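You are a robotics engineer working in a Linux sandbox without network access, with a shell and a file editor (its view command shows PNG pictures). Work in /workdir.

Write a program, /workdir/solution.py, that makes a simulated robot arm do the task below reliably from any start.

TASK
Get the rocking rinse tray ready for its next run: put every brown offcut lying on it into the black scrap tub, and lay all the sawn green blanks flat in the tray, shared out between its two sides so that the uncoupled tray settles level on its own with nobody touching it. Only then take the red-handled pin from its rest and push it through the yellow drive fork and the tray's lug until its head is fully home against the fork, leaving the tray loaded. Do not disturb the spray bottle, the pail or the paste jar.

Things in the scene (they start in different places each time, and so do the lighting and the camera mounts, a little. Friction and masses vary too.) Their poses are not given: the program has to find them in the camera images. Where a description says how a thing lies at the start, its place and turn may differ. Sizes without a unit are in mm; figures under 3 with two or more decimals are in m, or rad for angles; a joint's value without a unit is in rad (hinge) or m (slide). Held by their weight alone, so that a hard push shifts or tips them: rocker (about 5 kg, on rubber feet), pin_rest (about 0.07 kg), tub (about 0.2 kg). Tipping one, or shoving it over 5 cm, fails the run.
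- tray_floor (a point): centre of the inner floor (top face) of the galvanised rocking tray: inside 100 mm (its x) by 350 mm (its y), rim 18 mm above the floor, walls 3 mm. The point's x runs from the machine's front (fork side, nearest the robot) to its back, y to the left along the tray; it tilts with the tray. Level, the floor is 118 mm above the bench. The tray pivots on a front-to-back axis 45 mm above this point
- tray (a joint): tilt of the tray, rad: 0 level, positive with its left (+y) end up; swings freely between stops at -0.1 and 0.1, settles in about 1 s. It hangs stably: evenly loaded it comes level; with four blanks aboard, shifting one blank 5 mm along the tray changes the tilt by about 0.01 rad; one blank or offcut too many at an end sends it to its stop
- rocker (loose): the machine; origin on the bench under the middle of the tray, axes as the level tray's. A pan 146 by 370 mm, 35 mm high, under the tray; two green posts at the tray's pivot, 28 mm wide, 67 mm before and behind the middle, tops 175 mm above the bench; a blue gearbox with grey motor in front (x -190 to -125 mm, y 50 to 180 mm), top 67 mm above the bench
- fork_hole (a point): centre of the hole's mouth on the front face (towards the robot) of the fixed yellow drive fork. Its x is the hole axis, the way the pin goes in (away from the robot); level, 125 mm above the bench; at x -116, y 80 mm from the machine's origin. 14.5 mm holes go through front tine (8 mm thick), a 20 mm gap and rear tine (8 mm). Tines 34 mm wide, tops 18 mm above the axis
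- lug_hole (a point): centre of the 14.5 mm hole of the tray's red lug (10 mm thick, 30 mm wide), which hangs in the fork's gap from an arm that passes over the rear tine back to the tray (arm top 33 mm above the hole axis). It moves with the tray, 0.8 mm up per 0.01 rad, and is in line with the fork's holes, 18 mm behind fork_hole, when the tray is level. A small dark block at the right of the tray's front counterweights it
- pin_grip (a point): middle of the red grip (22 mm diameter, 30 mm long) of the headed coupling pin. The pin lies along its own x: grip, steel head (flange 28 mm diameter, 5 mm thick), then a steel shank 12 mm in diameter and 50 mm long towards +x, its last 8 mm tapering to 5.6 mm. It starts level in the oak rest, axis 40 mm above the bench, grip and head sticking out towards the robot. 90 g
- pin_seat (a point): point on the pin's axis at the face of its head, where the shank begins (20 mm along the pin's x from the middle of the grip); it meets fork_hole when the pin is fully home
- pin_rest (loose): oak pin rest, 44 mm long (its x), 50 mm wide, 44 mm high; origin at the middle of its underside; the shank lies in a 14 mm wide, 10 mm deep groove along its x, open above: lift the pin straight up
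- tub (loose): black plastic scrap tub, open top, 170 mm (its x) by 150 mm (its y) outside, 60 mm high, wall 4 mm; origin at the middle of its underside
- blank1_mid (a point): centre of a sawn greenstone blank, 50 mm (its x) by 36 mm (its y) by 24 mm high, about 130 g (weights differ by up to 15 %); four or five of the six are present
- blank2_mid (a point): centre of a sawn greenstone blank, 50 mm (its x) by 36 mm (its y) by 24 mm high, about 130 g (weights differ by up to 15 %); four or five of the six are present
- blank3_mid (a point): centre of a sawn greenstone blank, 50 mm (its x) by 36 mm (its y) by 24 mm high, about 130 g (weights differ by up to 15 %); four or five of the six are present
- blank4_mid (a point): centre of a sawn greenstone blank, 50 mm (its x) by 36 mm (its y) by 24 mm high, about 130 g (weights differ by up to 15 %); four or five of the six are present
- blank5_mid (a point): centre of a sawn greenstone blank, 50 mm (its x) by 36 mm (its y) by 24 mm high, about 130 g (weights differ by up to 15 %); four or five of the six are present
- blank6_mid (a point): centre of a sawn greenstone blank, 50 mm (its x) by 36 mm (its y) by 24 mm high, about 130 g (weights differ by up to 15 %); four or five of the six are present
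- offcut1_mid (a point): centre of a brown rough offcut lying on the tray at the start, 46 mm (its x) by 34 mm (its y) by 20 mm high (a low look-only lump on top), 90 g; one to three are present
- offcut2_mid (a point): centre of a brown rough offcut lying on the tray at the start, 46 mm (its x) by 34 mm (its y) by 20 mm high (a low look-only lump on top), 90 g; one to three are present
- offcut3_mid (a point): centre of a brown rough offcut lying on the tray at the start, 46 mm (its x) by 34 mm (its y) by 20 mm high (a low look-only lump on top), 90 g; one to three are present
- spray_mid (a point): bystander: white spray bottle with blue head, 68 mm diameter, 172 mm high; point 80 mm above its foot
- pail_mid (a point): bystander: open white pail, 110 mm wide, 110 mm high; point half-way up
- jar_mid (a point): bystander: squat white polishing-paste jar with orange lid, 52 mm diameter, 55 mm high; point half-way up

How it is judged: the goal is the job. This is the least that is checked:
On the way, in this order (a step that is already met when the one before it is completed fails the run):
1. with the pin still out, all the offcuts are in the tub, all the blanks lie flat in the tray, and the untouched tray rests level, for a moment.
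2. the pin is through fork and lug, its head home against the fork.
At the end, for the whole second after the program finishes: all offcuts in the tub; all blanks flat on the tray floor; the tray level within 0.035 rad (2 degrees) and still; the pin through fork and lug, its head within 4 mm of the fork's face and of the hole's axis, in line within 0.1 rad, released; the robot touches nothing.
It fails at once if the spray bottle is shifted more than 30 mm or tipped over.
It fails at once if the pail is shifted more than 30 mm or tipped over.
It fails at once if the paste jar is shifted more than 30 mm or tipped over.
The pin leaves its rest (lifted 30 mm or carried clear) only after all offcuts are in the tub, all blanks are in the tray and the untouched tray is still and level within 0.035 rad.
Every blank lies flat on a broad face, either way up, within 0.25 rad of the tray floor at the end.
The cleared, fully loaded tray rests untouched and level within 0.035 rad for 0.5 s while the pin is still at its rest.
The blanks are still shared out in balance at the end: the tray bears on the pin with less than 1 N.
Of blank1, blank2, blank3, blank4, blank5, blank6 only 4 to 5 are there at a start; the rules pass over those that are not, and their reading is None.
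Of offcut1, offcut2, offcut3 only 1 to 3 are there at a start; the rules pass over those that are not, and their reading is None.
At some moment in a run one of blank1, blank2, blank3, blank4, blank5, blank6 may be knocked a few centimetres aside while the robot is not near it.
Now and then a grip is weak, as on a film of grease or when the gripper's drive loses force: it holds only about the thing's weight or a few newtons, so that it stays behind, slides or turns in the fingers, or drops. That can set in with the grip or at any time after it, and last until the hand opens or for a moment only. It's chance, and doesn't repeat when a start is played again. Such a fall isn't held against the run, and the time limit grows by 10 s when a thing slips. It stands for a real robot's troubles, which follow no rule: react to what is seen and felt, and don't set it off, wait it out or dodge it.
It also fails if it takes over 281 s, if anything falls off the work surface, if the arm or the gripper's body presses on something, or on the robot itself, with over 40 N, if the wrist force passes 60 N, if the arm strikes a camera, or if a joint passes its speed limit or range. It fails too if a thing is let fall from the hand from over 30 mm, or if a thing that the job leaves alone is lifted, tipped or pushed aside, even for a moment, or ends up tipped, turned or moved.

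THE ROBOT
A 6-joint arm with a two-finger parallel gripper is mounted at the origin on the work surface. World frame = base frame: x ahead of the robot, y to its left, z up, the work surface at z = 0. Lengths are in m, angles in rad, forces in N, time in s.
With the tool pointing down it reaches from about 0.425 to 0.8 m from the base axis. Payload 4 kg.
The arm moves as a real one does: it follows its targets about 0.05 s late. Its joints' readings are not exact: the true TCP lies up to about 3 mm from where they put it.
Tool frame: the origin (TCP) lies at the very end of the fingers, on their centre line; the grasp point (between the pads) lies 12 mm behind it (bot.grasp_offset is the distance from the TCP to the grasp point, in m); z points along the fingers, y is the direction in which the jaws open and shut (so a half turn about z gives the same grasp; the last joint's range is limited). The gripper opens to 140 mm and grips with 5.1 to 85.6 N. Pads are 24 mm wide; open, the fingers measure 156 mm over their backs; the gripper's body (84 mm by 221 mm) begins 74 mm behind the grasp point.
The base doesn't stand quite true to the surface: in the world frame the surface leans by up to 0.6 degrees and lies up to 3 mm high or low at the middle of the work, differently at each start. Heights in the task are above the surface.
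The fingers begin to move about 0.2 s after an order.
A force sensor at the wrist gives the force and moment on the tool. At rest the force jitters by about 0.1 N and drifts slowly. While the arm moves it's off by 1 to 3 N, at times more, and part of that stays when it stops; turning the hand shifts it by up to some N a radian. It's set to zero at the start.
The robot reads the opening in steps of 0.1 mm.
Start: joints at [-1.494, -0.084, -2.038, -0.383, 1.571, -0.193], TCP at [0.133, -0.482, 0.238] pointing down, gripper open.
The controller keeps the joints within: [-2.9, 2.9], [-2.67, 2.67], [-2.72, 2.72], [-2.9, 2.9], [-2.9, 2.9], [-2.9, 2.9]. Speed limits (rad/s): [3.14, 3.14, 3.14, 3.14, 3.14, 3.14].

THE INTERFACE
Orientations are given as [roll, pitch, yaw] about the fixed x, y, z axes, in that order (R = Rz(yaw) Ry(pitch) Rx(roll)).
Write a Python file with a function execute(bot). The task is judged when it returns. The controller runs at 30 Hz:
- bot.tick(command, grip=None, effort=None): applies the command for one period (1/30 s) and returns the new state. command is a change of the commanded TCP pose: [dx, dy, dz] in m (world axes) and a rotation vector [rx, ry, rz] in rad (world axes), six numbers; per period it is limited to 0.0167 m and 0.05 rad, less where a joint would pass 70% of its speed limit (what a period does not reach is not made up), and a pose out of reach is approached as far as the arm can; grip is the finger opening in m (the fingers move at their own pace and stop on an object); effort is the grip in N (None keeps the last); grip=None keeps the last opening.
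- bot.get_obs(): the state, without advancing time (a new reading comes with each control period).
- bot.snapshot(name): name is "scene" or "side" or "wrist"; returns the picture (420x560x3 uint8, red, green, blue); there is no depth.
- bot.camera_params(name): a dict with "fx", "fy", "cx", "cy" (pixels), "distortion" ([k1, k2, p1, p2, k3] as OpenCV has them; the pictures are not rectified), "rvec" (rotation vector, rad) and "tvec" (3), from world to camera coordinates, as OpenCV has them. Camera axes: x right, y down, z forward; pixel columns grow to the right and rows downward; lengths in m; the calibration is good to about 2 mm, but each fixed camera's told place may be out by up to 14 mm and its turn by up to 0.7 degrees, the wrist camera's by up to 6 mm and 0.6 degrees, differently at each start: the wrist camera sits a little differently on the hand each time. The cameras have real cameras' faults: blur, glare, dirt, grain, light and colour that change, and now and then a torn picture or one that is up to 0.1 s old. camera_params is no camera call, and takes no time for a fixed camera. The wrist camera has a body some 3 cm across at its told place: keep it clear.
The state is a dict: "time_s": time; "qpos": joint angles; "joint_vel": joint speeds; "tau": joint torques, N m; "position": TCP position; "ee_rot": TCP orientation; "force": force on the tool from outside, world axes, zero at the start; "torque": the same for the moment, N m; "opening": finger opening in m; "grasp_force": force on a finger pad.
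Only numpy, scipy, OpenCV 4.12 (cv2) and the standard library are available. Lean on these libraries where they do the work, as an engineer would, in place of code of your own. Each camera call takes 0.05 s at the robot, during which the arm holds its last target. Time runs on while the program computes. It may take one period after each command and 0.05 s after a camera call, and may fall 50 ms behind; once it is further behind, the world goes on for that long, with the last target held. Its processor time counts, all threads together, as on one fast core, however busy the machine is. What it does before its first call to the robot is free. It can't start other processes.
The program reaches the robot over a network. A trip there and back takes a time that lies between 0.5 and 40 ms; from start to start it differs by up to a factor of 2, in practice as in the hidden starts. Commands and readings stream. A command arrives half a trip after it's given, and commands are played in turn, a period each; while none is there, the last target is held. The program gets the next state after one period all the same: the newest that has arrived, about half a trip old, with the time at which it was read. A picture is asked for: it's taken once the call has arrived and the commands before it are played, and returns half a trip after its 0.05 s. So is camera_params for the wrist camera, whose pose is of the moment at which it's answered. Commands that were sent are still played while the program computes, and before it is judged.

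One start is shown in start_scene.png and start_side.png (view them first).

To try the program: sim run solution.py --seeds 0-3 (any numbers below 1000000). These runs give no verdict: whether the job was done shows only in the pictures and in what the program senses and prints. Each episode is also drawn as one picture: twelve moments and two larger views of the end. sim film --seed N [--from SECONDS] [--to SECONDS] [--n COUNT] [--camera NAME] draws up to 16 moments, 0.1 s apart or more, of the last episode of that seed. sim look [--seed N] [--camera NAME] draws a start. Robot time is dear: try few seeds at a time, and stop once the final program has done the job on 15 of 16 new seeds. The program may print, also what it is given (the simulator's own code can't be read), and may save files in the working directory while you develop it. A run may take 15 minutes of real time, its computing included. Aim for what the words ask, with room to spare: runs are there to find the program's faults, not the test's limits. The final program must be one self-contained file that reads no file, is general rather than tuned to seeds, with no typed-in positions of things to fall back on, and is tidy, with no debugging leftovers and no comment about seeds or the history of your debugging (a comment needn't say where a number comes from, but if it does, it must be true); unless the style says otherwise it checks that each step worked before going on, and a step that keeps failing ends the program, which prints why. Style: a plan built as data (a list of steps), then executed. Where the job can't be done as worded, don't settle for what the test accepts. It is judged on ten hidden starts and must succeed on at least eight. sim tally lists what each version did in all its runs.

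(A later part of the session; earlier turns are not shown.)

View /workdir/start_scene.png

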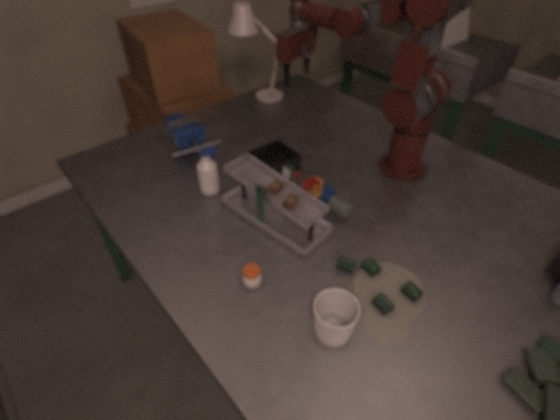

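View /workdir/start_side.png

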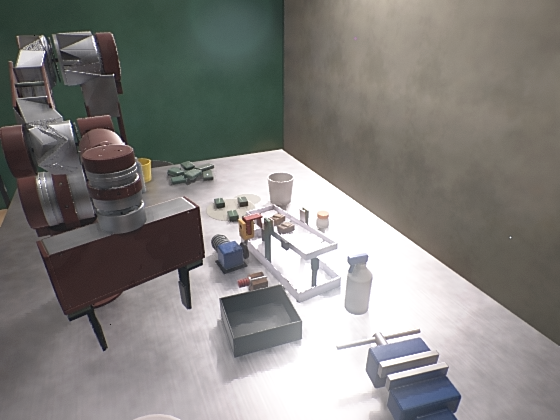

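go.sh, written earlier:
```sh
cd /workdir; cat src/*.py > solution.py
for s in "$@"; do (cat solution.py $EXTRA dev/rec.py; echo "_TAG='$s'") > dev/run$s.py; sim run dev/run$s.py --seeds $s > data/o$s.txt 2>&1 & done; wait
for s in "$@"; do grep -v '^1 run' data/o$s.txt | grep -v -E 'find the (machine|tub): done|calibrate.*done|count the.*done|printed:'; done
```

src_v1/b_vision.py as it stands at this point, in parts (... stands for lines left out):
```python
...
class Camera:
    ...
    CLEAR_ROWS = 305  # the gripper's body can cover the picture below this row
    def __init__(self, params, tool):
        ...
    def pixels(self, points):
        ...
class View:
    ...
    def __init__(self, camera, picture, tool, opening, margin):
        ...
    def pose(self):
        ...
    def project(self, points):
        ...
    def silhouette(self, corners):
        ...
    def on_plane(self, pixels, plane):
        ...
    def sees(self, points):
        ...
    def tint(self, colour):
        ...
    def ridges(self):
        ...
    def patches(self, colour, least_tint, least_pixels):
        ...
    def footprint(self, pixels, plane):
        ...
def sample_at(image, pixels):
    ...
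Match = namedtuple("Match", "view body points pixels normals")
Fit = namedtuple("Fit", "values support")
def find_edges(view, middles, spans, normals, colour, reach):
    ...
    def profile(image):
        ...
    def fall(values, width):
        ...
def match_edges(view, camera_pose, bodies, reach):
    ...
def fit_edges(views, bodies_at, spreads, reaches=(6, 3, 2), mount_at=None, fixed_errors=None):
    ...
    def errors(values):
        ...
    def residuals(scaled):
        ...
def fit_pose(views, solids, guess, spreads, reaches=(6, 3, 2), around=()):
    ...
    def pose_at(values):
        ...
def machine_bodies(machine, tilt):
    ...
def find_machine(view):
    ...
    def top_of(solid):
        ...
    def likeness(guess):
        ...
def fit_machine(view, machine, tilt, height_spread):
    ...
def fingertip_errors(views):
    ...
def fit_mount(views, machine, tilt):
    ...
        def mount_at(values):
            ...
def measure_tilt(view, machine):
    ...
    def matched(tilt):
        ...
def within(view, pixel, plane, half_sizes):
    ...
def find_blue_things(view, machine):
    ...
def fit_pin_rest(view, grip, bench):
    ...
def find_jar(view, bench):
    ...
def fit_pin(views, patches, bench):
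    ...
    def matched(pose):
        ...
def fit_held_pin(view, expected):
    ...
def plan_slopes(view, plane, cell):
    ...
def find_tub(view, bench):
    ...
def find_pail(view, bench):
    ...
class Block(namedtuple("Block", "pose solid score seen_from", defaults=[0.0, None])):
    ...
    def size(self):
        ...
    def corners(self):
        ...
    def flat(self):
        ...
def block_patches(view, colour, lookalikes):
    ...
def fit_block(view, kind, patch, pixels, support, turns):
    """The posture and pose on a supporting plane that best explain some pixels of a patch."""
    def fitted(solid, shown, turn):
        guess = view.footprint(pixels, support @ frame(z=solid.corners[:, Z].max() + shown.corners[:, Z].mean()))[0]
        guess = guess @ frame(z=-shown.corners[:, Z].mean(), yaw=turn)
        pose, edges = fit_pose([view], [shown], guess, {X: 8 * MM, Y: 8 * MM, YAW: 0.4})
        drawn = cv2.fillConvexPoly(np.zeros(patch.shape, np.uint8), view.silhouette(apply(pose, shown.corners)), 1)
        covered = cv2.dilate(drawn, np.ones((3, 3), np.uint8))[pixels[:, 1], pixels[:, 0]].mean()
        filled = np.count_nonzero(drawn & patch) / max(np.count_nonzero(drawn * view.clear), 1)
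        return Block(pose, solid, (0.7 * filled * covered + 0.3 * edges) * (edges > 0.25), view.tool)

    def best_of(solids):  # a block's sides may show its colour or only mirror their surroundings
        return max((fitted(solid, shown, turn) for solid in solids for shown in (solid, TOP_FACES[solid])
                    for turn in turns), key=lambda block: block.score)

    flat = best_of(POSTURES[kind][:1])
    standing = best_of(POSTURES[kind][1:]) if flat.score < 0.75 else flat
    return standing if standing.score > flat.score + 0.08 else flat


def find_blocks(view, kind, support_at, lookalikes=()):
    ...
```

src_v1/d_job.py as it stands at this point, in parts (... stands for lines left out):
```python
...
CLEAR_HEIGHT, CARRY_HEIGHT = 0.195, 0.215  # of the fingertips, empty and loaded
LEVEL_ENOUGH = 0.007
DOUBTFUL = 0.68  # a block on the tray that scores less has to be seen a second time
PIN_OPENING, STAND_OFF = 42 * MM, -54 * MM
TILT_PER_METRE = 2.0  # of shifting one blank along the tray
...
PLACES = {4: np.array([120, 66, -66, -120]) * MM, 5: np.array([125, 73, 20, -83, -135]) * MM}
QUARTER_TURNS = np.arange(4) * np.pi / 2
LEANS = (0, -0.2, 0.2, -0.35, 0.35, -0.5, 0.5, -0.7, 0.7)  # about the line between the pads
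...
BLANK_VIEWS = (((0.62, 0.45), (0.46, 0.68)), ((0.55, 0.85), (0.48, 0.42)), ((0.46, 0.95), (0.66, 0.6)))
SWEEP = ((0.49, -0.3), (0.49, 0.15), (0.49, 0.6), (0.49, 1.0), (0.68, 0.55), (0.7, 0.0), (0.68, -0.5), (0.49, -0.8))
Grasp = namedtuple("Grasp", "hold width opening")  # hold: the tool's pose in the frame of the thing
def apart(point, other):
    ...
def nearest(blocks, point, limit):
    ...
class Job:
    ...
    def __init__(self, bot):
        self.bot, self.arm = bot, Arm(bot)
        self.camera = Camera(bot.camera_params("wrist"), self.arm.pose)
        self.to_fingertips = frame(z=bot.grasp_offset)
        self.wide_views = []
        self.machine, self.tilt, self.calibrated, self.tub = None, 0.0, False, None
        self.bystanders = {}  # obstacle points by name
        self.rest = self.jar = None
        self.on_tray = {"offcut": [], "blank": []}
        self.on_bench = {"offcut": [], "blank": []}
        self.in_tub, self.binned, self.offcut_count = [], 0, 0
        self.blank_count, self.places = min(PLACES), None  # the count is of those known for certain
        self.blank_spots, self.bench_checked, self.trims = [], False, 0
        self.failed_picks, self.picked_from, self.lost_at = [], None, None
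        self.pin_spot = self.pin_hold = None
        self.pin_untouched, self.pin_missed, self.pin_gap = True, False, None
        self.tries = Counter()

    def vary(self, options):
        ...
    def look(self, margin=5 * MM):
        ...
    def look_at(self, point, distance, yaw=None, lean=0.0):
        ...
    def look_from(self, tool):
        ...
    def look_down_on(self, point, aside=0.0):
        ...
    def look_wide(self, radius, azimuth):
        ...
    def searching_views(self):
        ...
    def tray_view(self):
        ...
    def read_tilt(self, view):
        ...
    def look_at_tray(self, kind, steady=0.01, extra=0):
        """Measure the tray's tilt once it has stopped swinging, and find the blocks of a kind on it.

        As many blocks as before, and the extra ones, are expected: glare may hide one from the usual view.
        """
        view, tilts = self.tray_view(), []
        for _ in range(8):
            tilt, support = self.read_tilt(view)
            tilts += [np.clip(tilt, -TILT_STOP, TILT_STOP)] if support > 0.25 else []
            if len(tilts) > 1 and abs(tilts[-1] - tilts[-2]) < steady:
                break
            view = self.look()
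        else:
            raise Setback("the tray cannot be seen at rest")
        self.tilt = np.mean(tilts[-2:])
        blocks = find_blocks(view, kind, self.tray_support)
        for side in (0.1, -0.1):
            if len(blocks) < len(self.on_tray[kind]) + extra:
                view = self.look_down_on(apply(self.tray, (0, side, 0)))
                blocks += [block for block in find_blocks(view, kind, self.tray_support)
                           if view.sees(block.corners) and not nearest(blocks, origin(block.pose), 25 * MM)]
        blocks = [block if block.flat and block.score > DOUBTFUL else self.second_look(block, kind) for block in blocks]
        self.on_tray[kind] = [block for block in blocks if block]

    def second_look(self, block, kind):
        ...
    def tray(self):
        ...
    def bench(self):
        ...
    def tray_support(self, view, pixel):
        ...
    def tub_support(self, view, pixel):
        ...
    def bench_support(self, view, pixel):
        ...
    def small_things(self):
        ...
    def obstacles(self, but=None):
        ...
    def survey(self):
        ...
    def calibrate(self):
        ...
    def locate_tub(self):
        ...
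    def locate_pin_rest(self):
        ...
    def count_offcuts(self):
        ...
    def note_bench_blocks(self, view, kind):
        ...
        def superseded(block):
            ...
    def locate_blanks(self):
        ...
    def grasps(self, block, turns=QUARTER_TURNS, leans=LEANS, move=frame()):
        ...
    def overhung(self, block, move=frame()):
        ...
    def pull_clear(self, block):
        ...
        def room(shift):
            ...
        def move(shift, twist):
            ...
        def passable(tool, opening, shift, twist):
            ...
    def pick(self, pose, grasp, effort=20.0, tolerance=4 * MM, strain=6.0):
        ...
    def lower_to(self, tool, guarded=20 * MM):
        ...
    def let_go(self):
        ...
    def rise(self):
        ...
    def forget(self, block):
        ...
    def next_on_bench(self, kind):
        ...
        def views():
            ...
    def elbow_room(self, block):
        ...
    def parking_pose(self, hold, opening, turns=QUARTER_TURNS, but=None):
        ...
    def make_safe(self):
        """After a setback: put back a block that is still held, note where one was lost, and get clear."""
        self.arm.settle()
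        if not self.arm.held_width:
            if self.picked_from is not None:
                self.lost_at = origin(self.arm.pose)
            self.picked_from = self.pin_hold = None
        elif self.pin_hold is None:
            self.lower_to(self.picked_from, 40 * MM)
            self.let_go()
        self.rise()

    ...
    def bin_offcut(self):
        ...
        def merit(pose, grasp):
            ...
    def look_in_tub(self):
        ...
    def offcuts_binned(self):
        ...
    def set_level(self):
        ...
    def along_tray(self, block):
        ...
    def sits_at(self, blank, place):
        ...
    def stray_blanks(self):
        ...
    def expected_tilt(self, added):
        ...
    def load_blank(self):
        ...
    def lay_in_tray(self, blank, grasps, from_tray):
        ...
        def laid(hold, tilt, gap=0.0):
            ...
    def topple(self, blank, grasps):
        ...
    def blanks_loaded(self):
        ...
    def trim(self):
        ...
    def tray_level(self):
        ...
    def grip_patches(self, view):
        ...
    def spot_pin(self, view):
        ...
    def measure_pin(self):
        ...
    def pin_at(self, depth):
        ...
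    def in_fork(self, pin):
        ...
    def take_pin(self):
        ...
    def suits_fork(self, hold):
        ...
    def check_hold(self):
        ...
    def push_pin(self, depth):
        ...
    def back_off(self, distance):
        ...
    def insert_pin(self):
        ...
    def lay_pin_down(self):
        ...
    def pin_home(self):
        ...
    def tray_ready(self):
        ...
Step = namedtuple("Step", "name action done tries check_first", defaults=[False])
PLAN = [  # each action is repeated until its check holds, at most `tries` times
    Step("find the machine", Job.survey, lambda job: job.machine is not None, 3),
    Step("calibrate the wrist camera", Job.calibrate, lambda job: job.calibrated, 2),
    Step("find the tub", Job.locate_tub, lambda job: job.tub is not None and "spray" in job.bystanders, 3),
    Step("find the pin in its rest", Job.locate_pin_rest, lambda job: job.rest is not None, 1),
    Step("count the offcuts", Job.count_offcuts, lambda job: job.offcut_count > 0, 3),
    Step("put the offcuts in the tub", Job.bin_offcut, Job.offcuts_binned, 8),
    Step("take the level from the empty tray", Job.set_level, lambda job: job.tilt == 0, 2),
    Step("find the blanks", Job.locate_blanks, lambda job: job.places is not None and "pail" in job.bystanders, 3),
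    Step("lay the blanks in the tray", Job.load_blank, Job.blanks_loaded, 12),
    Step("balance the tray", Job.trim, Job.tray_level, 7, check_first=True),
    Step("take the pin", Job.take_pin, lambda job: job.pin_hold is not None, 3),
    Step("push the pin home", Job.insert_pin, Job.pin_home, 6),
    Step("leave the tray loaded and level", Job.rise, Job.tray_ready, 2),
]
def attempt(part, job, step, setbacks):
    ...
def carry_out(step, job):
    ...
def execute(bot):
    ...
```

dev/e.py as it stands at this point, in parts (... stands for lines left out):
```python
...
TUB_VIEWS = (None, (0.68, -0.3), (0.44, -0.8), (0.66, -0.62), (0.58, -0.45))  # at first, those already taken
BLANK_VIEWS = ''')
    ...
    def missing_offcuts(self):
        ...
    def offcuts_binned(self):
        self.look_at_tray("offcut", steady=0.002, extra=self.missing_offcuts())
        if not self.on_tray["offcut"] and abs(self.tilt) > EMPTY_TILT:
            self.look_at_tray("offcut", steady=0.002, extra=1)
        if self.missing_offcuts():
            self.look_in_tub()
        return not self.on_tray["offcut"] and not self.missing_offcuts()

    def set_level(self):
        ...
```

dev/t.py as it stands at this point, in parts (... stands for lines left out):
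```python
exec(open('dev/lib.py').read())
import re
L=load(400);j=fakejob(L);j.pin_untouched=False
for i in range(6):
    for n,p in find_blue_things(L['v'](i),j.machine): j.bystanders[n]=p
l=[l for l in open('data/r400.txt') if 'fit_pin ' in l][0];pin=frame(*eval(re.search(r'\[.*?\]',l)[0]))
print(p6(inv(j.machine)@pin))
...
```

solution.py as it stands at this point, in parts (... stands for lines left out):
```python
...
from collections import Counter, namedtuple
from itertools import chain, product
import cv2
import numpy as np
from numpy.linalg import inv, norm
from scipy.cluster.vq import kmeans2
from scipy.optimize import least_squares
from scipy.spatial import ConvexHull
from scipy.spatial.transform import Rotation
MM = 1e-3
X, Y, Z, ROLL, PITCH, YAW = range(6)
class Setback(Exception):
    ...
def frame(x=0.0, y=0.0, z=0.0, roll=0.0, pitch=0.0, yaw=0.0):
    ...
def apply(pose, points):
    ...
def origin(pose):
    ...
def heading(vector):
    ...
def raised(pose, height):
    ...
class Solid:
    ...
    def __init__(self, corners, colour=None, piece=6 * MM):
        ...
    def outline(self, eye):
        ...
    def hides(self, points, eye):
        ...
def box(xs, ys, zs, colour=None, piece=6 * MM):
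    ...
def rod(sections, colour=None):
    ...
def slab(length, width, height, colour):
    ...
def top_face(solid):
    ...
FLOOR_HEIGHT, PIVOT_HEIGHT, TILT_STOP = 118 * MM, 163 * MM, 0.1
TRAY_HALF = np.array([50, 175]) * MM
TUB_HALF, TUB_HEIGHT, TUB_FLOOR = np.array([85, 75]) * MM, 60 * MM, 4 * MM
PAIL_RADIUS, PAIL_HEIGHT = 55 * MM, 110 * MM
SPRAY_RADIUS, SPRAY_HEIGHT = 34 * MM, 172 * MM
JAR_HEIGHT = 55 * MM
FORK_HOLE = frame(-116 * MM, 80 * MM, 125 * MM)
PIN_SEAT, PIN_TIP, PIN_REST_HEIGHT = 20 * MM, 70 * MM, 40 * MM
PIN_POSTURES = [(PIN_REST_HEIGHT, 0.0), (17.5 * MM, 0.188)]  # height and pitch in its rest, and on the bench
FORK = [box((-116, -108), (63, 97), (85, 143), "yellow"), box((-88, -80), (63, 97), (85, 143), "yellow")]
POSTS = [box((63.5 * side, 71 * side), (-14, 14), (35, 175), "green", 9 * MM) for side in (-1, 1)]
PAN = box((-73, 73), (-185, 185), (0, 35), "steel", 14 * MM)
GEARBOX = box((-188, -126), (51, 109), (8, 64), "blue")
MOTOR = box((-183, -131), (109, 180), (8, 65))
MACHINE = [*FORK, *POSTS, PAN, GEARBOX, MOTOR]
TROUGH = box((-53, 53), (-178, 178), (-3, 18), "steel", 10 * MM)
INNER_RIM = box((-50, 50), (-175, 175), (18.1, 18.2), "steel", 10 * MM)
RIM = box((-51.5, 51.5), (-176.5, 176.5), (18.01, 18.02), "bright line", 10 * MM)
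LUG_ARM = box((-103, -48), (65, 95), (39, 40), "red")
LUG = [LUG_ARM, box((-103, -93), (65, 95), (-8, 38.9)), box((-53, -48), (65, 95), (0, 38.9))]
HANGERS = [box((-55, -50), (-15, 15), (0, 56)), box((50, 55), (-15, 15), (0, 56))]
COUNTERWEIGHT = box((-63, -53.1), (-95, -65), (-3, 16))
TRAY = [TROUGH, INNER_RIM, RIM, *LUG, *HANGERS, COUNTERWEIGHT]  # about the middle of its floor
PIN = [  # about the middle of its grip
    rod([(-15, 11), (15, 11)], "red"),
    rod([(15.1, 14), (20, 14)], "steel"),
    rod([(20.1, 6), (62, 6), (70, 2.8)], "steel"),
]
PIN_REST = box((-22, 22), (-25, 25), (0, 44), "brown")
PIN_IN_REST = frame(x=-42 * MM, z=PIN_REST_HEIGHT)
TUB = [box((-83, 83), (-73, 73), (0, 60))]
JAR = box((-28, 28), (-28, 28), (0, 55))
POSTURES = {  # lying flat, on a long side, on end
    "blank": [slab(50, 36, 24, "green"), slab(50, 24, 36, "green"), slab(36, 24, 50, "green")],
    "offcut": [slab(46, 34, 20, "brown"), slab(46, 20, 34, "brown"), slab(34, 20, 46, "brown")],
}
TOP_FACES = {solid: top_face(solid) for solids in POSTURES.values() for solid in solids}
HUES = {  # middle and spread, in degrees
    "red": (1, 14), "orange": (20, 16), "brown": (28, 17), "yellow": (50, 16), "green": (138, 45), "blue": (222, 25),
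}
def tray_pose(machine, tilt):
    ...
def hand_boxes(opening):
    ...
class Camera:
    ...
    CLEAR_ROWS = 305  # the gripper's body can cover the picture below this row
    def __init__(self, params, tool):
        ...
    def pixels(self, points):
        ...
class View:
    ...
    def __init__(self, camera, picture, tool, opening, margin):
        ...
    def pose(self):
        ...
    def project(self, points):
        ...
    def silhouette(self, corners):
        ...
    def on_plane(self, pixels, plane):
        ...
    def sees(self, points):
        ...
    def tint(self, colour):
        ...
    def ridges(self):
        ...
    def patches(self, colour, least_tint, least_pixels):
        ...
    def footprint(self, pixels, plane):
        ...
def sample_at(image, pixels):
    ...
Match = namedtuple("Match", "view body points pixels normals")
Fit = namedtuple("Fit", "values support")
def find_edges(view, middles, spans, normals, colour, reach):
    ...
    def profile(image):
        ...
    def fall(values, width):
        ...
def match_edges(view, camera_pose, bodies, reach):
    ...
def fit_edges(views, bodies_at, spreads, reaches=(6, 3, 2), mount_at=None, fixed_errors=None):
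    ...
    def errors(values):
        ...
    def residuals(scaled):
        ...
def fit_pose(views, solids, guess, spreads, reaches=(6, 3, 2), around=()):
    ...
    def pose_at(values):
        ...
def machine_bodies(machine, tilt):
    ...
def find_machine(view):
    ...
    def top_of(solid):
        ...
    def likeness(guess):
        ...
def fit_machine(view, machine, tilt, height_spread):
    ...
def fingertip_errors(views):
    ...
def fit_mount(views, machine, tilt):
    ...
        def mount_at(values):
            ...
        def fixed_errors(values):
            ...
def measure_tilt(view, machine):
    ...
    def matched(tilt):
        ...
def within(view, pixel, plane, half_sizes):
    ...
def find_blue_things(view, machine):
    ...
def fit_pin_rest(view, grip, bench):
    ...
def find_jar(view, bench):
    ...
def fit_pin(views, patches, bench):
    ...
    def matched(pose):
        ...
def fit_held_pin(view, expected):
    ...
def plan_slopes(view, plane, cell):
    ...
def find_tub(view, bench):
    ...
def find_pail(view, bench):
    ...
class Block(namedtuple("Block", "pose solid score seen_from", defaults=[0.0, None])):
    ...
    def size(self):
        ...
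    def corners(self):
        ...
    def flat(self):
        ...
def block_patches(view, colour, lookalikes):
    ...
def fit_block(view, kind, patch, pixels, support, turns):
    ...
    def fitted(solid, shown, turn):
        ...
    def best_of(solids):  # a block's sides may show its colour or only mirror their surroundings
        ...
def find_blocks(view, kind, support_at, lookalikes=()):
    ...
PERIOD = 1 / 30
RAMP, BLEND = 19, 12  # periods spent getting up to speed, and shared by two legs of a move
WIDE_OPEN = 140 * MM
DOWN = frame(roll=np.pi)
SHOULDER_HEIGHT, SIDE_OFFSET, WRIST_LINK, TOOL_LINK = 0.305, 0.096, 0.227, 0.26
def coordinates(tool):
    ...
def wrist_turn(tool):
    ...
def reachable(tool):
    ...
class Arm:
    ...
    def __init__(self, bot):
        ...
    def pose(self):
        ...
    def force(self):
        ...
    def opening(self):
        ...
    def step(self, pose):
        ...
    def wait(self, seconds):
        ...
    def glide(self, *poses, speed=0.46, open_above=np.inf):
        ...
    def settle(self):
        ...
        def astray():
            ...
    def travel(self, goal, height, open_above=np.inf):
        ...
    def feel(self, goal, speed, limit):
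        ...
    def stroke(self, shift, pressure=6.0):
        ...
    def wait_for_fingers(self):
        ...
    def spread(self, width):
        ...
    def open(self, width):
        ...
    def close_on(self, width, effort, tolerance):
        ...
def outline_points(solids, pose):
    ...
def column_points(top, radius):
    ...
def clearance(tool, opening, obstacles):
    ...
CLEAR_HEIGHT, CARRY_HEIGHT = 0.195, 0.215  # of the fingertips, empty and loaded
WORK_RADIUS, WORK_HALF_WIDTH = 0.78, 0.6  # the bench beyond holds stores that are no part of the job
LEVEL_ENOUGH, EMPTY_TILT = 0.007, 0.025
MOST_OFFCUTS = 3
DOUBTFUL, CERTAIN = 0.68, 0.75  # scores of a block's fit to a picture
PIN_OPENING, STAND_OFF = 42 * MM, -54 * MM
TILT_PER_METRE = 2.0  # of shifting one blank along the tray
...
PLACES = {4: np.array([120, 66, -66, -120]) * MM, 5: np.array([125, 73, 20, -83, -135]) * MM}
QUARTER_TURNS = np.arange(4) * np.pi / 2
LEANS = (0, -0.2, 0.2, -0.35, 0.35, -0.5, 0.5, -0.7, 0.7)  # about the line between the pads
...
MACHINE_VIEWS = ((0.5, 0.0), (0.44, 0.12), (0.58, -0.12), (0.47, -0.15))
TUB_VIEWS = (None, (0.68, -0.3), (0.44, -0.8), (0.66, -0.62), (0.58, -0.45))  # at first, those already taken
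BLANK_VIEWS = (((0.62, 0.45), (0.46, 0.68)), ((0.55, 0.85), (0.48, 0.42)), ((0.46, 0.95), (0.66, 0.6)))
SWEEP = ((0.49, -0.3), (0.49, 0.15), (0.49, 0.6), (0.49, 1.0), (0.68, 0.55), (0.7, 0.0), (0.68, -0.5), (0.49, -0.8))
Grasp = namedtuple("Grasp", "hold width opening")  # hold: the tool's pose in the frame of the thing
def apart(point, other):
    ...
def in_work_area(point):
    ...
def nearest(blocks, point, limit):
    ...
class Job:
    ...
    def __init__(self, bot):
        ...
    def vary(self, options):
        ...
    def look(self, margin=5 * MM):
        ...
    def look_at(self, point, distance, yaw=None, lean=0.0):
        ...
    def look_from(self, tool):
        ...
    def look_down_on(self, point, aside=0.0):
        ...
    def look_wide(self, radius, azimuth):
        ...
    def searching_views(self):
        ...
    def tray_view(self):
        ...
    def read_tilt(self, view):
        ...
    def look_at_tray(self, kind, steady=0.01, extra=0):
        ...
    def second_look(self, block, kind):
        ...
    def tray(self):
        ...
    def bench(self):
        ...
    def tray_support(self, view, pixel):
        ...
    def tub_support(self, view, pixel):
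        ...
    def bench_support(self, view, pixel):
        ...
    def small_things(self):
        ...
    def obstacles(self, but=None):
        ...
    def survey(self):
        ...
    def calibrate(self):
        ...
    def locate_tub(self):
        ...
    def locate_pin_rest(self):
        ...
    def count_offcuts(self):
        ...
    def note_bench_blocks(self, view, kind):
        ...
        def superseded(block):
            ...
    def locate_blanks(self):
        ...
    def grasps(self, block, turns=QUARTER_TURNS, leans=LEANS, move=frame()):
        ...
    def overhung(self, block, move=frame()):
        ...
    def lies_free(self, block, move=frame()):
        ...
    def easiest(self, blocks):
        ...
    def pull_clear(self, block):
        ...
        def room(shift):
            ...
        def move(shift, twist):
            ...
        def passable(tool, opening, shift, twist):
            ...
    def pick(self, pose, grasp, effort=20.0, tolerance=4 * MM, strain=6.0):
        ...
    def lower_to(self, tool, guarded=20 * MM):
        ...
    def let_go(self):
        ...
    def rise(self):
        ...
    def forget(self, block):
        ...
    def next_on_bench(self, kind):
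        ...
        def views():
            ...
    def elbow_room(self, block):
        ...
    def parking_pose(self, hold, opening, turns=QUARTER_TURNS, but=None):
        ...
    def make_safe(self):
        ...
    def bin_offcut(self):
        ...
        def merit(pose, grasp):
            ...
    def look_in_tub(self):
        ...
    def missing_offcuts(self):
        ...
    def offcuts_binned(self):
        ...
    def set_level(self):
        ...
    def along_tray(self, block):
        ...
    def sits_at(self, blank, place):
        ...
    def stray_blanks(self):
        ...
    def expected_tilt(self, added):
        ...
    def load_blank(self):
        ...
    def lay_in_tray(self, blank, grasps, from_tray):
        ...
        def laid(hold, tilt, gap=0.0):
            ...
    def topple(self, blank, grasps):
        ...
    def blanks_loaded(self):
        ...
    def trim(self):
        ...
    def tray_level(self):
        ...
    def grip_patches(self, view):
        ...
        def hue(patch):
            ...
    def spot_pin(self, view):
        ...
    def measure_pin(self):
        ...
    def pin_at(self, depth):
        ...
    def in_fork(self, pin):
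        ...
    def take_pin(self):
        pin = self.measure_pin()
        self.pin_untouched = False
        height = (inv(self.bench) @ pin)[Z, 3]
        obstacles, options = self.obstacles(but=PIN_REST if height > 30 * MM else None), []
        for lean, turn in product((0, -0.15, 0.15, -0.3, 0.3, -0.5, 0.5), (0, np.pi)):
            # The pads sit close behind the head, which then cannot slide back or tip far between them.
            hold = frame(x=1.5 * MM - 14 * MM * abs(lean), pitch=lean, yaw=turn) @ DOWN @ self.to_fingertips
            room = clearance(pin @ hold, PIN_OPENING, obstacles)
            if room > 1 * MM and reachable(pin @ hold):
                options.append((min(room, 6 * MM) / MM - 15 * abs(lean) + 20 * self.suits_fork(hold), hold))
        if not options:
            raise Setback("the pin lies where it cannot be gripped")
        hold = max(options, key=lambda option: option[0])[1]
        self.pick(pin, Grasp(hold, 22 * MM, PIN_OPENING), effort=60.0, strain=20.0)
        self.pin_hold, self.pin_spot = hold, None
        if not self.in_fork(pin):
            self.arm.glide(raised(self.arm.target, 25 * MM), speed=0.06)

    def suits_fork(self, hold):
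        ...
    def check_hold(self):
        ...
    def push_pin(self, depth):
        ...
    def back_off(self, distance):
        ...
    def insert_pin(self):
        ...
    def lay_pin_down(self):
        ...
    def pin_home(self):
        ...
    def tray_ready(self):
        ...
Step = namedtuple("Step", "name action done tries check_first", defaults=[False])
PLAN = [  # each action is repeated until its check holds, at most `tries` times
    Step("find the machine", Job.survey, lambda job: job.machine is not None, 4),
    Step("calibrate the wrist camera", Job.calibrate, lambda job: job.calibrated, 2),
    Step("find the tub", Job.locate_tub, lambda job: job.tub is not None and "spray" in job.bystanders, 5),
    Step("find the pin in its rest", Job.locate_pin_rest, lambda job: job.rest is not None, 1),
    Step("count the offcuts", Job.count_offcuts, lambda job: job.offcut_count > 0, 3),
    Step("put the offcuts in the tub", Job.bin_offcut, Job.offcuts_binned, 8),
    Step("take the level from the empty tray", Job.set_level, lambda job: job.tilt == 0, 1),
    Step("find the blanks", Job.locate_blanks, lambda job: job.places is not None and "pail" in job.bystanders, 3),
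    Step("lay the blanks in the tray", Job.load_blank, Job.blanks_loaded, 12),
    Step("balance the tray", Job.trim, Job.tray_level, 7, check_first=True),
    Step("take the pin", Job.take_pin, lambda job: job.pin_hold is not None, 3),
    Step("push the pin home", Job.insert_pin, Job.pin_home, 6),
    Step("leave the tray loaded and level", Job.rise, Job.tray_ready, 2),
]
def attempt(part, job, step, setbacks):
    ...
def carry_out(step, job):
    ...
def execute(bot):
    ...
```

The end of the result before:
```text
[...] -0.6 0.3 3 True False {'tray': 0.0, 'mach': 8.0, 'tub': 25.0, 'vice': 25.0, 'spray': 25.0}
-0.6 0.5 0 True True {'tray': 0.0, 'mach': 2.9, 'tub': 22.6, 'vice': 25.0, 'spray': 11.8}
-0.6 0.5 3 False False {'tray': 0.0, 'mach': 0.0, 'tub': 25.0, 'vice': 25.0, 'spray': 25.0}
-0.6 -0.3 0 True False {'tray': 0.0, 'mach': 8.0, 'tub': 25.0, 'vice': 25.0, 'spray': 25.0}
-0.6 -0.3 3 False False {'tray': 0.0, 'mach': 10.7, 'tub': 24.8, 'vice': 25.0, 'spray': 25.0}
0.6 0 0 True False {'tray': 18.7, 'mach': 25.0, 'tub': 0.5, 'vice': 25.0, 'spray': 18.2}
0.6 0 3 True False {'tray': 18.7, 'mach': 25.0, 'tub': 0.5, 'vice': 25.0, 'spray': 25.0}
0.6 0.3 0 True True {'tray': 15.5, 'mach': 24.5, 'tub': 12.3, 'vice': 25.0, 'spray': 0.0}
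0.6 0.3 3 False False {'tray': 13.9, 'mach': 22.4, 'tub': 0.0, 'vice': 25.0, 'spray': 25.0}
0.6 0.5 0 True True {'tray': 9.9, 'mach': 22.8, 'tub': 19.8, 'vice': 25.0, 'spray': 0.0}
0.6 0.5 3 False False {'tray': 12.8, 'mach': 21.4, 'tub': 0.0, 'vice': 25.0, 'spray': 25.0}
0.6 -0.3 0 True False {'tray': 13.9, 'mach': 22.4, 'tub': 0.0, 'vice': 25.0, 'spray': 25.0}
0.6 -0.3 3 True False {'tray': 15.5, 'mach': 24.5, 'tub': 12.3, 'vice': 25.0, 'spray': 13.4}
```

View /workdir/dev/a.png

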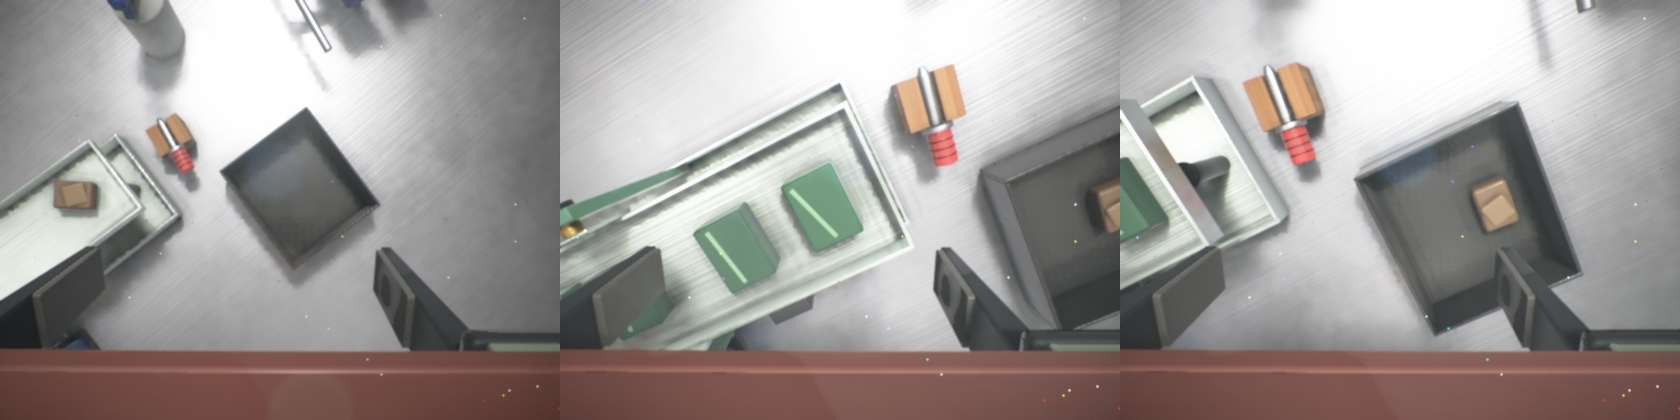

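```bash
cd /workdir && cat > dev/e.py <<'E'
exec(open('dev/ed.py').read())
with F('d_job.py') as f:
    f.between("        for lean, turn in product((0, -0.15","        self.pin_hold, self.pin_spot = hold, None",'''        rolls = (0,) if height < 30 * MM or self.in_fork(pin) else (0, -0.2, 0.2, -0.38, 0.38)  # the pin is round
        for roll, lean, turn in product(rolls, (0, -0.15, 0.15, -0.3, 0.3, -0.5, 0.5), (0, np.pi)):
            # The pads sit close behind the head, which then cannot slide back or tip far between them.
            hold = frame(x=1.5 * MM - 14 * MM * abs(lean), pitch=lean, yaw=turn) @ DOWN @ self.to_fingertips
            tool = pin @ frame(roll=roll) @ hold
            room = min(clearance(tool, PIN_OPENING, obstacles), 6 * MM)
            if room > 1 * MM and reachable(tool):
                options.append((room / MM - 15 * (abs(lean) + abs(roll)) + 20 * self.suits_fork(hold), roll, hold))
        if not options:
            raise Setback("the pin lies where it cannot be gripped")
        _, roll, hold = max(options, key=lambda option: option[0])
        self.pick(pin @ frame(roll=roll), Grasp(hold, 22 * MM, PIN_OPENING), effort=60.0, strain=20.0)
''')
E
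python3 dev/e.py; EXTRA=dev/short.py bash dev/go.sh 400 503 509 521; tail -12 data/r400.txt; awk 'length>120' solution.py; cp $(sim film --seed 400 --from 120 --n 16 --camera side | sed 's/picture: //') dev/b.png
```

View /workdir/dev/b.png

```text
seed 400: ran (164.34 s, 7.34 s of it while the program computed)
  peaks (forces smoothed over 0.04 s; joint_speed as a share of its limit): {'wrist_N': 10.7, 'joint_speed': 0.55}
     12.4 s  find the pin in its rest: done
     32.5 s  put the offcuts in the tub: done
     32.5 s  take the level from the empty tray: done
     36.0 s  find the blanks: done
     43.5 s  lay the blanks in the tray: it slipped out of the fingers
    130.3 s  lay the blanks in the tray: done
    140.2 s  balance the tray: done
    148.9 s  take the pin: done
    160.8 s  push the pin home: done
    162.5 s  leave the tray loaded and level: done
    Ready: 1 offcut(s) in the tub, 5 blanks in the tray, tilt -0.002 rad, pin 0.2 mm from home.
seed 400 drawn, picture: /workdir/pics/film_123_400.png
seed 503: ran (147.37 s, 6.08 s of it while the program computed)
  peaks (forces smoothed over 0.04 s; joint_speed as a share of its limit): {'wrist_N': 8.67, 'joint_speed': 0.58}
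     13.3 s  find the pin in its rest: done
     32.9 s  put the offcuts in the tub: done
     32.9 s  take the level from the empty tray: done
     36.5 s  find the blanks: done
    122.8 s  lay the blanks in the tray: done
    123.6 s  balance the tray: done
    132.1 s  take the pin: done
    144.2 s  push the pin home: done
    145.7 s  leave the tray loaded and level: done
    Ready: 1 offcut(s) in the tub, 5 blanks in the tray, tilt -0.007 rad, pin 0.8 mm from home.
seed 503 drawn, picture: /workdir/pics/film_121_503.png
seed 509: ran (177.79 s, 6.62 s of it while the program computed)
  peaks (forces smoothed over 0.04 s; joint_speed as a share of its limit): {'wrist_N': 13.63, 'joint_speed': 0.54}
     12.8 s  find the pin in its rest: done
     57.7 s  put the offcuts in the tub: done
     57.7 s  take the level from the empty tray: done
     61.1 s  find the blanks: done
     96.2 s  lay the blanks in the tray: the fingers caught on something
    144.4 s  lay the blanks in the tray: done
    155.2 s  balance the tray: done
    163.2 s  take the pin: done
    174.5 s  push the pin home: done
    176.1 s  leave the tray loaded and level: done
    Ready: 3 offcut(s) in the tub, 4 blanks in the tray, tilt -0.002 rad, pin 0.1 mm from home.
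seed 509 drawn, picture: /workdir/pics/film_122_509.png
seed 521: stopped at 233.08 s: the program stopped with an error, or used up its computing time (233.08 s, 6.7 s of it while the program computed)
  peaks (forces smoothed over 0.04 s; joint_speed as a share of its limit): {'wrist_N': 3.42, 'joint_speed': 0.6}
    Traceback (most recent call last):
      File "/workdir/dev/run521.py", line 1707, in execute
        _pk.dump(_L,open(f'data/r{tag}.pkl','wb'));open(f'data/r{tag}.txt','w').write('\n'.join(_L['marks'])+'\n')
        ~~~~~~~~^^^^^^^^^^^^^^^^^^^^^^^^^^^^^^^^^^
    OSError: [Errno 27] File too large
     13.2 s  find the pin in its rest: done
     76.3 s  put the offcuts in the tub: one offcut is nowhere to be seen
    105.8 s  put the offcuts in the tub: one offcut is nowhere to be seen
    135.1 s  put the offcuts in the tub: one offcut is nowhere to be seen
    165.0 s  put the offcuts in the tub: one offcut is nowhere to be seen
    194.6 s  put the offcuts in the tub: one offcut is nowhere to be seen
    224.5 s  put the offcuts in the tub: one offcut is nowhere to be seen
    Stopped: could not put the offcuts in the tub: one offcut is nowhere to be seen.
seed 521 drawn, picture: /workdir/pics/film_124_521.png
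 139.8 v40 measure_tilt [-0.001   0.5746]
 140.2 v41 measure_tilt [-0.0019  0.5726]
 140.2 v41 measure_tilt [-0.0011  0.5777]
 140.2 v41 find_blocks 540,29 y71 h24 s0.88 | 537,-22 y20 h24 s0.91 | 541,82 y124 h24 s0.88 | 533,-124 y-82 h24 s0.93 | 529,-180 y-138 h24 s0.71
 143.6 v43 fit_pin (array([ 0.5104, -0.2793,  0.043 ,  0.0015, -0.0024, -0.1716]), np.float64(0.039907326090754855), np.float64(0.7444444444444445))
143.6 pick [0.5089, -0.2748, 0.0324, 0.3853, 0.1367, -0.1154] 0.042 tilt -0.0019533403785933472
 152.1 v44 fit_held_pin (array([-0.0003, -0.0002,  0.0001,  0.    , -0.0003,  0.0115]), np.float64(0.3333333333333333))
 162.1 v46 measure_tilt [-0.0017  0.5714]
 162.1 v46 measure_tilt [-0.0007  0.5749]
 162.5 v47 measure_tilt [-0.0016  0.5477]
 162.5 v47 measure_tilt [-0.0003  0.5552]
 162.5 v47 find_blocks 540,30 y71 h24 s0.87 | 537,-22 y20 h24 s0.90 | 541,82 y124 h24 s0.87 | 533,-124 y-82 h24 s0.93 | 530,-180 y-138 h24 s0.71
```

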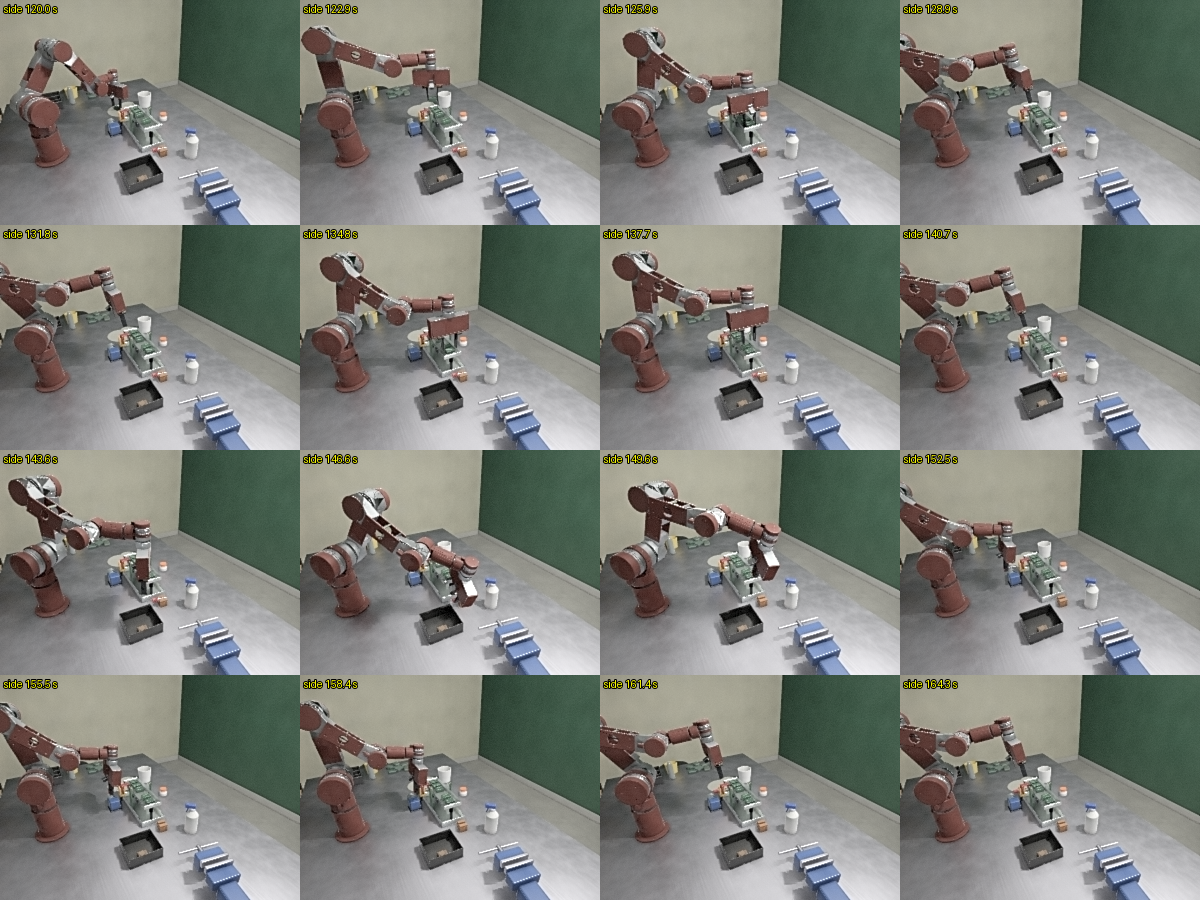

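```bash
cd /workdir && EXTRA=dev/scr.py bash dev/go.sh 521 >/dev/null; for s in $(seq 500 523); do echo "== $s"; grep find_blocks data/r$s.txt | grep -v -E 'h24|h50|h36' | head -5 | cut -c8-; done; grep -v measure_tilt data/r509.txt | sed -n '/ 8[0-9]\./,/12[0-9]\.. v/p' | head -20
```

```text
== 500
v7 find_blocks 618,-16 y53 h20 s0.83 | 621,-98 y-29 h20 s0.84
v8 find_blocks 621,-96 y-27 h20 s0.87 | 618,-14 y55 h20 s0.85
v9 find_blocks 618,-17 y52 h20 s0.78 | 623,-99 y-30 h20 s0.85
v10 find_blocks 619,-16 y53 h20 s0.83 | 621,-97 y-28 h20 s0.80
== 501
v7 find_blocks 623,-72 y1 h20 s0.91 | 615,43 y117 h20 s0.80
v8 find_blocks 624,-71 y2 h20 s0.86 | 616,44 y118 h20 s0.77
v9 find_blocks 625,-78 y-5 h20 s0.79
v10 find_blocks 623,-71 y2 h20 s0.85 | 616,42 y116 h20 s0.73
== 502
v7 find_blocks 662,82 y120 h20 s0.87 | 661,-17 y21 h20 s0.90 | 664,-111 y-74 h20 s0.93
== 503
v7 find_blocks 568,-65 y-21 h20 s0.88
v8 find_blocks 569,-64 y-20 h20 s0.80
v9 find_blocks 569,-66 y-21 h20 s0.77
v10 find_blocks 569,-65 y-20 h20 s0.84
v11 find_blocks 430,-474 y-431 h20 s0.74
== 504
v7 find_blocks 594,-184 y-80 h20 s0.82
v8 find_blocks 
v9 find_blocks 595,-184 y-80 h20 s0.79
v10 find_blocks 595,-183 y-80 h20 s0.78
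== 505
v7 find_blocks 692,-174 y-123 h20 s0.86 | 642,38 y94 h20 s0.87 | 665,-45 y8 h20 s0.85
== 506
v7 find_blocks 679,101 y117 h20 s0.85
v8 find_blocks 679,102 y118 h20 s0.77
v9 find_blocks 
v10 find_blocks 679,98 y114 h20 s0.74
== 507
v7 find_blocks 681,-48 y-117 h20 s0.84 | 675,77 y8 h20 s0.77 | 678,162 y94 h46 s0.78
v8 find_blocks 675,79 y10 h20 s0.82 | 682,165 y96 h20 s0.82
== 508
v7 find_blocks 716,-41 y73 h20 s0.85 | 709,-114 y-1 h20 s0.86
v8 find_blocks 718,-40 y75 h20 s0.83 | 710,-113 y0 h20 s0.82
v9 find_blocks 716,-36 y78 h20 s0.76 | 710,-115 y-2 h20 s0.81
v10 find_blocks 717,-41 y74 h20 s0.81 | 710,-114 y-1 h20 s0.81
== 509
v7 find_blocks 672,29 y80 h20 s0.89 | 682,-63 y-13 h20 s0.83 | 674,-151 y-101 h20 s0.84
v8 find_blocks 462,-393 y-337 h20 s0.77
v10 find_blocks 672,28 y80 h20 s0.88 | 674,-152 y-100 h20 s0.82
v11 find_blocks 465,-395 y-337 h20 s0.84 | 541,-424 y-370 h20 s0.77
v13 find_blocks 673,-149 y-100 h20 s0.84
== 510
v7 find_blocks 568,-73 y-1 h20 s0.84 | 567,37 y110 h46 s0.63 | 567,-174 y-102 h20 s0.79
v8 find_blocks 573,35 y108 h20 s0.76 | 569,-72 y1 h20 s0.80
== 511
v7 find_blocks 646,32 y7 h20 s0.89
v8 find_blocks 646,36 y11 h20 s0.80
v9 find_blocks 647,30 y5 h20 s0.76
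v10 find_blocks 647,32 y7 h20 s0.87
== 512
v7 find_blocks 687,-168 y-84 h20 s0.85 | 691,-95 y-11 h20 s0.87 | 696,4 y88 h20 s0.80
== 513
v7 find_blocks 603,-161 y-67 h20 s0.86 | 605,-22 y71 h20 s0.84
v8 find_blocks 603,-165 y-71 h20 s0.77 | 606,-21 y72 h20 s0.86
v9 find_blocks 605,-162 y-68 h20 s0.83
v10 find_blocks 604,-161 y-67 h20 s0.93 | 605,-23 y71 h20 s0.86
== 514
v7 find_blocks 673,-72 y-109 h20 s0.83 | 674,114 y78 h20 s0.79 | 677,36 y-0 h20 s0.79
== 515
v7 find_blocks 621,-289 y-110 h20 s0.84 | 603,-171 y10 h20 s0.89 | 613,-75 y103 h20 s0.92
== 516
v7 find_blocks 687,98 y91 h20 s0.91 | 684,-49 y-57 h20 s0.83
v8 find_blocks 685,-49 y-56 h20 s0.73 | 688,99 y92 h20 s0.89
v9 find_blocks 684,-50 y-57 h20 s0.82
v10 find_blocks 688,98 y91 h20 s0.82 | 685,-49 y-56 h20 s0.79
== 517
v7 find_blocks 696,-62 y-85 h20 s0.83 | 686,10 y-14 h20 s0.83 | 711,98 y76 h20 s0.84
== 518
v7 find_blocks 600,-14 y71 h20 s0.71 | 607,-215 y-131 h20 s0.74 | 592,-113 y-27 h20 s0.84
== 519
v7 find_blocks 601,34 y85 h20 s0.83 | 601,-54 y-2 h20 s0.77 | 593,-132 y-80 h20 s0.66
v8 find_blocks 601,38 y89 h20 s0.73 | 602,-55 y-3 h20 s0.81 | 594,-131 y-80 h20 s0.86
== 520
v7 find_blocks 686,-137 y-77 h20 s0.86 | 690,-62 y-2 h20 s0.85 | 697,14 y75 h20 s0.89
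== 521
v7 find_blocks 558,62 y-11 h20 s0.79 | 544,-30 y-105 h20 s0.80
v8 find_blocks 549,2 y-71 h46 s0.71 | 557,63 y-10 h20 s0.77
v9 find_blocks 544,-30 y-104 h20 s0.74 | 558,62 y-11 h20 s0.73
== 522
v7 find_blocks 575,16 y-4 h20 s0.87
v8 find_blocks 576,19 y-1 h20 s0.82
v9 find_blocks 576,15 y-5 h20 s0.76
v10 find_blocks 576,17 y-3 h20 s0.87
== 523
v7 find_blocks 703,3 y-20 h20 s0.85 | 712,-80 y-104 h20 s0.86 | 705,109 y86 h20 s0.75
  88.5 v24 find_blocks 673,63 y119 h24 s0.89 | 675,10 y66 h24 s0.94
  90.8 v25 find_blocks 458,431 y506 h24 s0.92
90.8 pick [0.458, 0.4314, 0.0061, -0.0023, 0.0011, -0.8131] 0.05600000000000001 tilt -0.1
  99.9 v27 find_blocks 673,63 y119 h24 s0.84 | 675,9 y65 h24 s0.88
 102.2 v28 find_blocks 458,432 y507 h24 s0.91
102.2 pick [0.4581, 0.4318, 0.0061, 0.0011, 0.0023, 0.7557] 0.07 tilt -0.1
 114.2 v30 find_blocks 673,63 y119 h24 s0.88 | 683,-122 y-67 h24 s0.87 | 675,10 y66 h24 s0.94
 116.2 v31 find_blocks 672,284 y350 h24 s0.79
116.2 pick [0.6757, 0.2865, 0.0088, 0.0005, -0.3475, 0.5299] 0.07851387441212176 tilt -0.1
 126.0 v33 find_blocks 673,62 y119 h24 s0.86 | 683,-122 y-67 h24 s0.88 | 675,10 y66 h24 s0.92
```

```bash
cd /workdir && cat > dev/e.py <<'E'
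exec(open('dev/ed.py').read())
with F('b_vision.py') as f:
    f.r("    standing = best_of(POSTURES[kind][1:]) if flat.score < 0.75 else flat\n","""    whole = cv2.erode(view.clear, np.ones((5, 5), np.uint8))[pixels[:, 1], pixels[:, 0]].all()
    standing = best_of(POSTURES[kind][1:]) if whole and flat.score < 0.75 else flat
""")
with F('d_job.py') as f:
    f.r("if view.sees(block.corners) and not nearest(blocks, origin(block.pose), 25 * MM)]","if view.sees(block.corners) and not nearest(blocks, origin(block.pose), 31 * MM)]")
    f.r("self.failed_picks, self.picked_from, self.lost_at = [], None, None","self.failed_picks, self.picked_from, self.lost_at, self.drops = [], None, None, 0")
    f.r("                self.lost_at = origin(self.arm.pose)\n","                self.lost_at, self.drops = origin(self.arm.pose), self.drops + 1\n")
    f.r('''        if self.missing_offcuts():
            self.look_in_tub()
''','''        if not self.drops:  # then each offcut is in the tub or on the tray, whatever the first count was
            self.offcut_count = max(self.binned + len(self.on_tray["offcut"]), 1)
        if self.missing_offcuts():
            self.look_in_tub()
''')
E
python3 dev/e.py; cat > dev/t.py <<'E'
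exec(open('dev/lib.py').read())
L=load(521);j=fakejob(L);j.tilt=.1
for i in (7,8,9): v=L['v'](i);print([(origin(b.pose),b.flat,round(b.score,2),v.sees(b.corners)) for b in find_blocks(v,'offcut',j.tray_support)])
ticks(load(509),94,96.6,2)
E
python3 dev/t.py
```

```text
[(array([0.5576, 0.0624, 0.1319]), np.True_, np.float64(0.79), True), (array([ 0.5435, -0.03  ,  0.1223]), np.True_, np.float64(0.8), True)]
[(array([0.5567, 0.0633, 0.132 ]), np.True_, np.float64(0.77), False)]
[(array([ 0.5439, -0.0299,  0.1223]), np.True_, np.float64(0.74), True), (array([0.5579, 0.0621, 0.1318]), np.True_, np.float64(0.73), True)]
94.01 [458.  431.4  33.1] [ 0.4 -0.1  0.5] [ 0.3  0.5 -0.1] 56.0 0.0
94.08 [458.  431.4  33.1] [ 0.3 -0.1  0.5] [ 0.3  0.2 -0.1] 56.0 0.0
94.14 [458.  431.4  33.1] [ 0.3 -0.   0.5] [0.1 0.2 0.1] 56.0 0.0
94.21 [458.  431.4  33.1] [ 0.2 -0.   0.4] [ 0.4  0.2 -0. ] 56.0 0.0
94.28 [458.  431.4  33.1] [ 0.2 -0.   0.4] [ 0.4  0.5 -0.1] 56.0 0.0
94.34 [458.  431.4  32.7] [ 0.2 -0.   0.8] [0.2 0.4 0.1] 56.0 0.0
94.41 [458.  431.4  31.5] [0.4 0.2 2.2] [ 0.  -0.1  0.3] 56.0 0.0
94.47 [458.  431.4  29.6] [0.8 0.5 3.4] [0.3 0.7 1.4] 56.0 0.0
94.54 [458.  431.4  27.6] [0.3 0.2 2.7] [0.8 0.5 0.6] 56.0 0.0
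94.61 [458.  431.4  25.6] [-0.2 -0.2  1.7] [ 1.  -0.3 -0.3] 56.0 0.0
94.67 [458.  431.4  23.6] [-0.3 -0.2  1.4] [ 0.6  0.3 -0.9] 56.0 0.0
94.74 [458.  431.4  21.6] [-0.4 -0.3  1.2] [ 0.4 -0.3 -0.4] 56.0 0.0
94.81 [458.  431.4  19.6] [-0.4 -0.3  1.2] [ 0.   0.3 -0.3] 56.0 0.0
94.88 [458.  431.4  17.6] [-0.2 -0.2  1.4] [0.6 0.2 0.3] 56.0 0.0
94.94 [458.  431.4  15.6] [-0.1 -0.1  1.5] [0.8 0.7 0.1] 56.0 0.0
95.01 [458.  431.4  13.6] [-0.1 -0.1  1.5] [0.6 0.4 0.2] 56.0 0.0
95.08 [458.  431.4  11.6] [-0.  -0.1  1.5] [0.5 0.1 0.2] 56.0 0.0
95.14 [458.  431.4   9.6] [-0.  -0.   1.5] [0.1 0.9 0.9] 56.0 0.0
95.21 [458.  431.4   7.8] [-0.  -0.   1.4] [0.4 0.6 0.5] 56.0 0.0
95.28 [458.  431.4   6.5] [-0.1 -0.1  0.7] [0.3 0.4 0.7] 56.0 0.5
95.34 [458.1 431.5   7.7] [ 0.4  0.5 -0.6] [-6.9 -5.4 15.6] 56.0 9.4
95.41 [458.1 431.5   7.7] [ 0.3  0.2 -0.4] [ 0.3  1.3 -0.5] 56.0 0.0
95.47 [458.1 431.5   7.7] [ 0.3  0.3 -0.1] [0.5 1.2 0.5] 56.0 0.0
95.54 [458.1 431.5   7.7] [ 0.2  0.2 -0.2] [ 0.3  0.6 -0.1] 56.0 0.0
95.61 [458.1 431.5   7.7] [ 0.2  0.1 -0.2] [ 0.3  0.5 -0. ] 49.8 0.0
95.67 [458.1 431.5   7.7] [ 0.2  0.2 -0. ] [0.3 0.4 0.2] 37.1 0.0
95.74 [458.1 431.5   7.7] [ 0.1  0.1 -0. ] [ 0.5  0.6 -0.6] 35.9 20.0
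95.81 [458.1 431.5   7.7] [ 0.1  0.1 -0. ] [ 0.4  0.8 -0.5] 35.9 20.0
95.88 [458.1 431.5   7.7] [ 0.   0.  -0.1] [ 0.5  0.7 -0.4] 35.9 20.0
95.94 [458.1 431.5   7.7] [-0.  0. -0.] [ 0.5  0.6 -0.9] 35.9 20.0
96.01 [458.1 431.5   7.7] [-0.  0.  0.] [ 0.6  0.2 -0.3] 37.5 0.0
96.08 [458.1 431.5   7.7] [0.1 0.1 0.2] [0.7 0.7 0.1] 48.0 0.0
96.14 [458.1 431.5   7.7] [0.1 0.  0.1] [ 0.3  0.3 -0. ] 54.0 0.0
96.21 [458.1 431.5   7.7] [0.1 0.  0.1] [ 0.3  0.5 -0.1] 55.5 0.0
96.28 [458.1 431.5   7.7] [0.1 0.  0.2] [ 0.5  0.5 -0.2] 55.8 0.0
96.34 [458.1 431.5   7.7] [0.1 0.  0.1] [ 0.2  0.2 -0. ] 56.0 0.0
96.41 [458.1 431.5   7.8] [0.1 0.  0.1] [ 0.5  0.7 -0.1] 56.0 0.0
96.47 [458.1 431.5   8.4] [-0.  -0.1 -0.6] [0.4 0.6 0.1] 56.0 0.0
96.54 [458.1 431.5  11.1] [-0.4 -0.3 -2.9] [ 0.4  0.2 -0.6] 56.0 0.0
```

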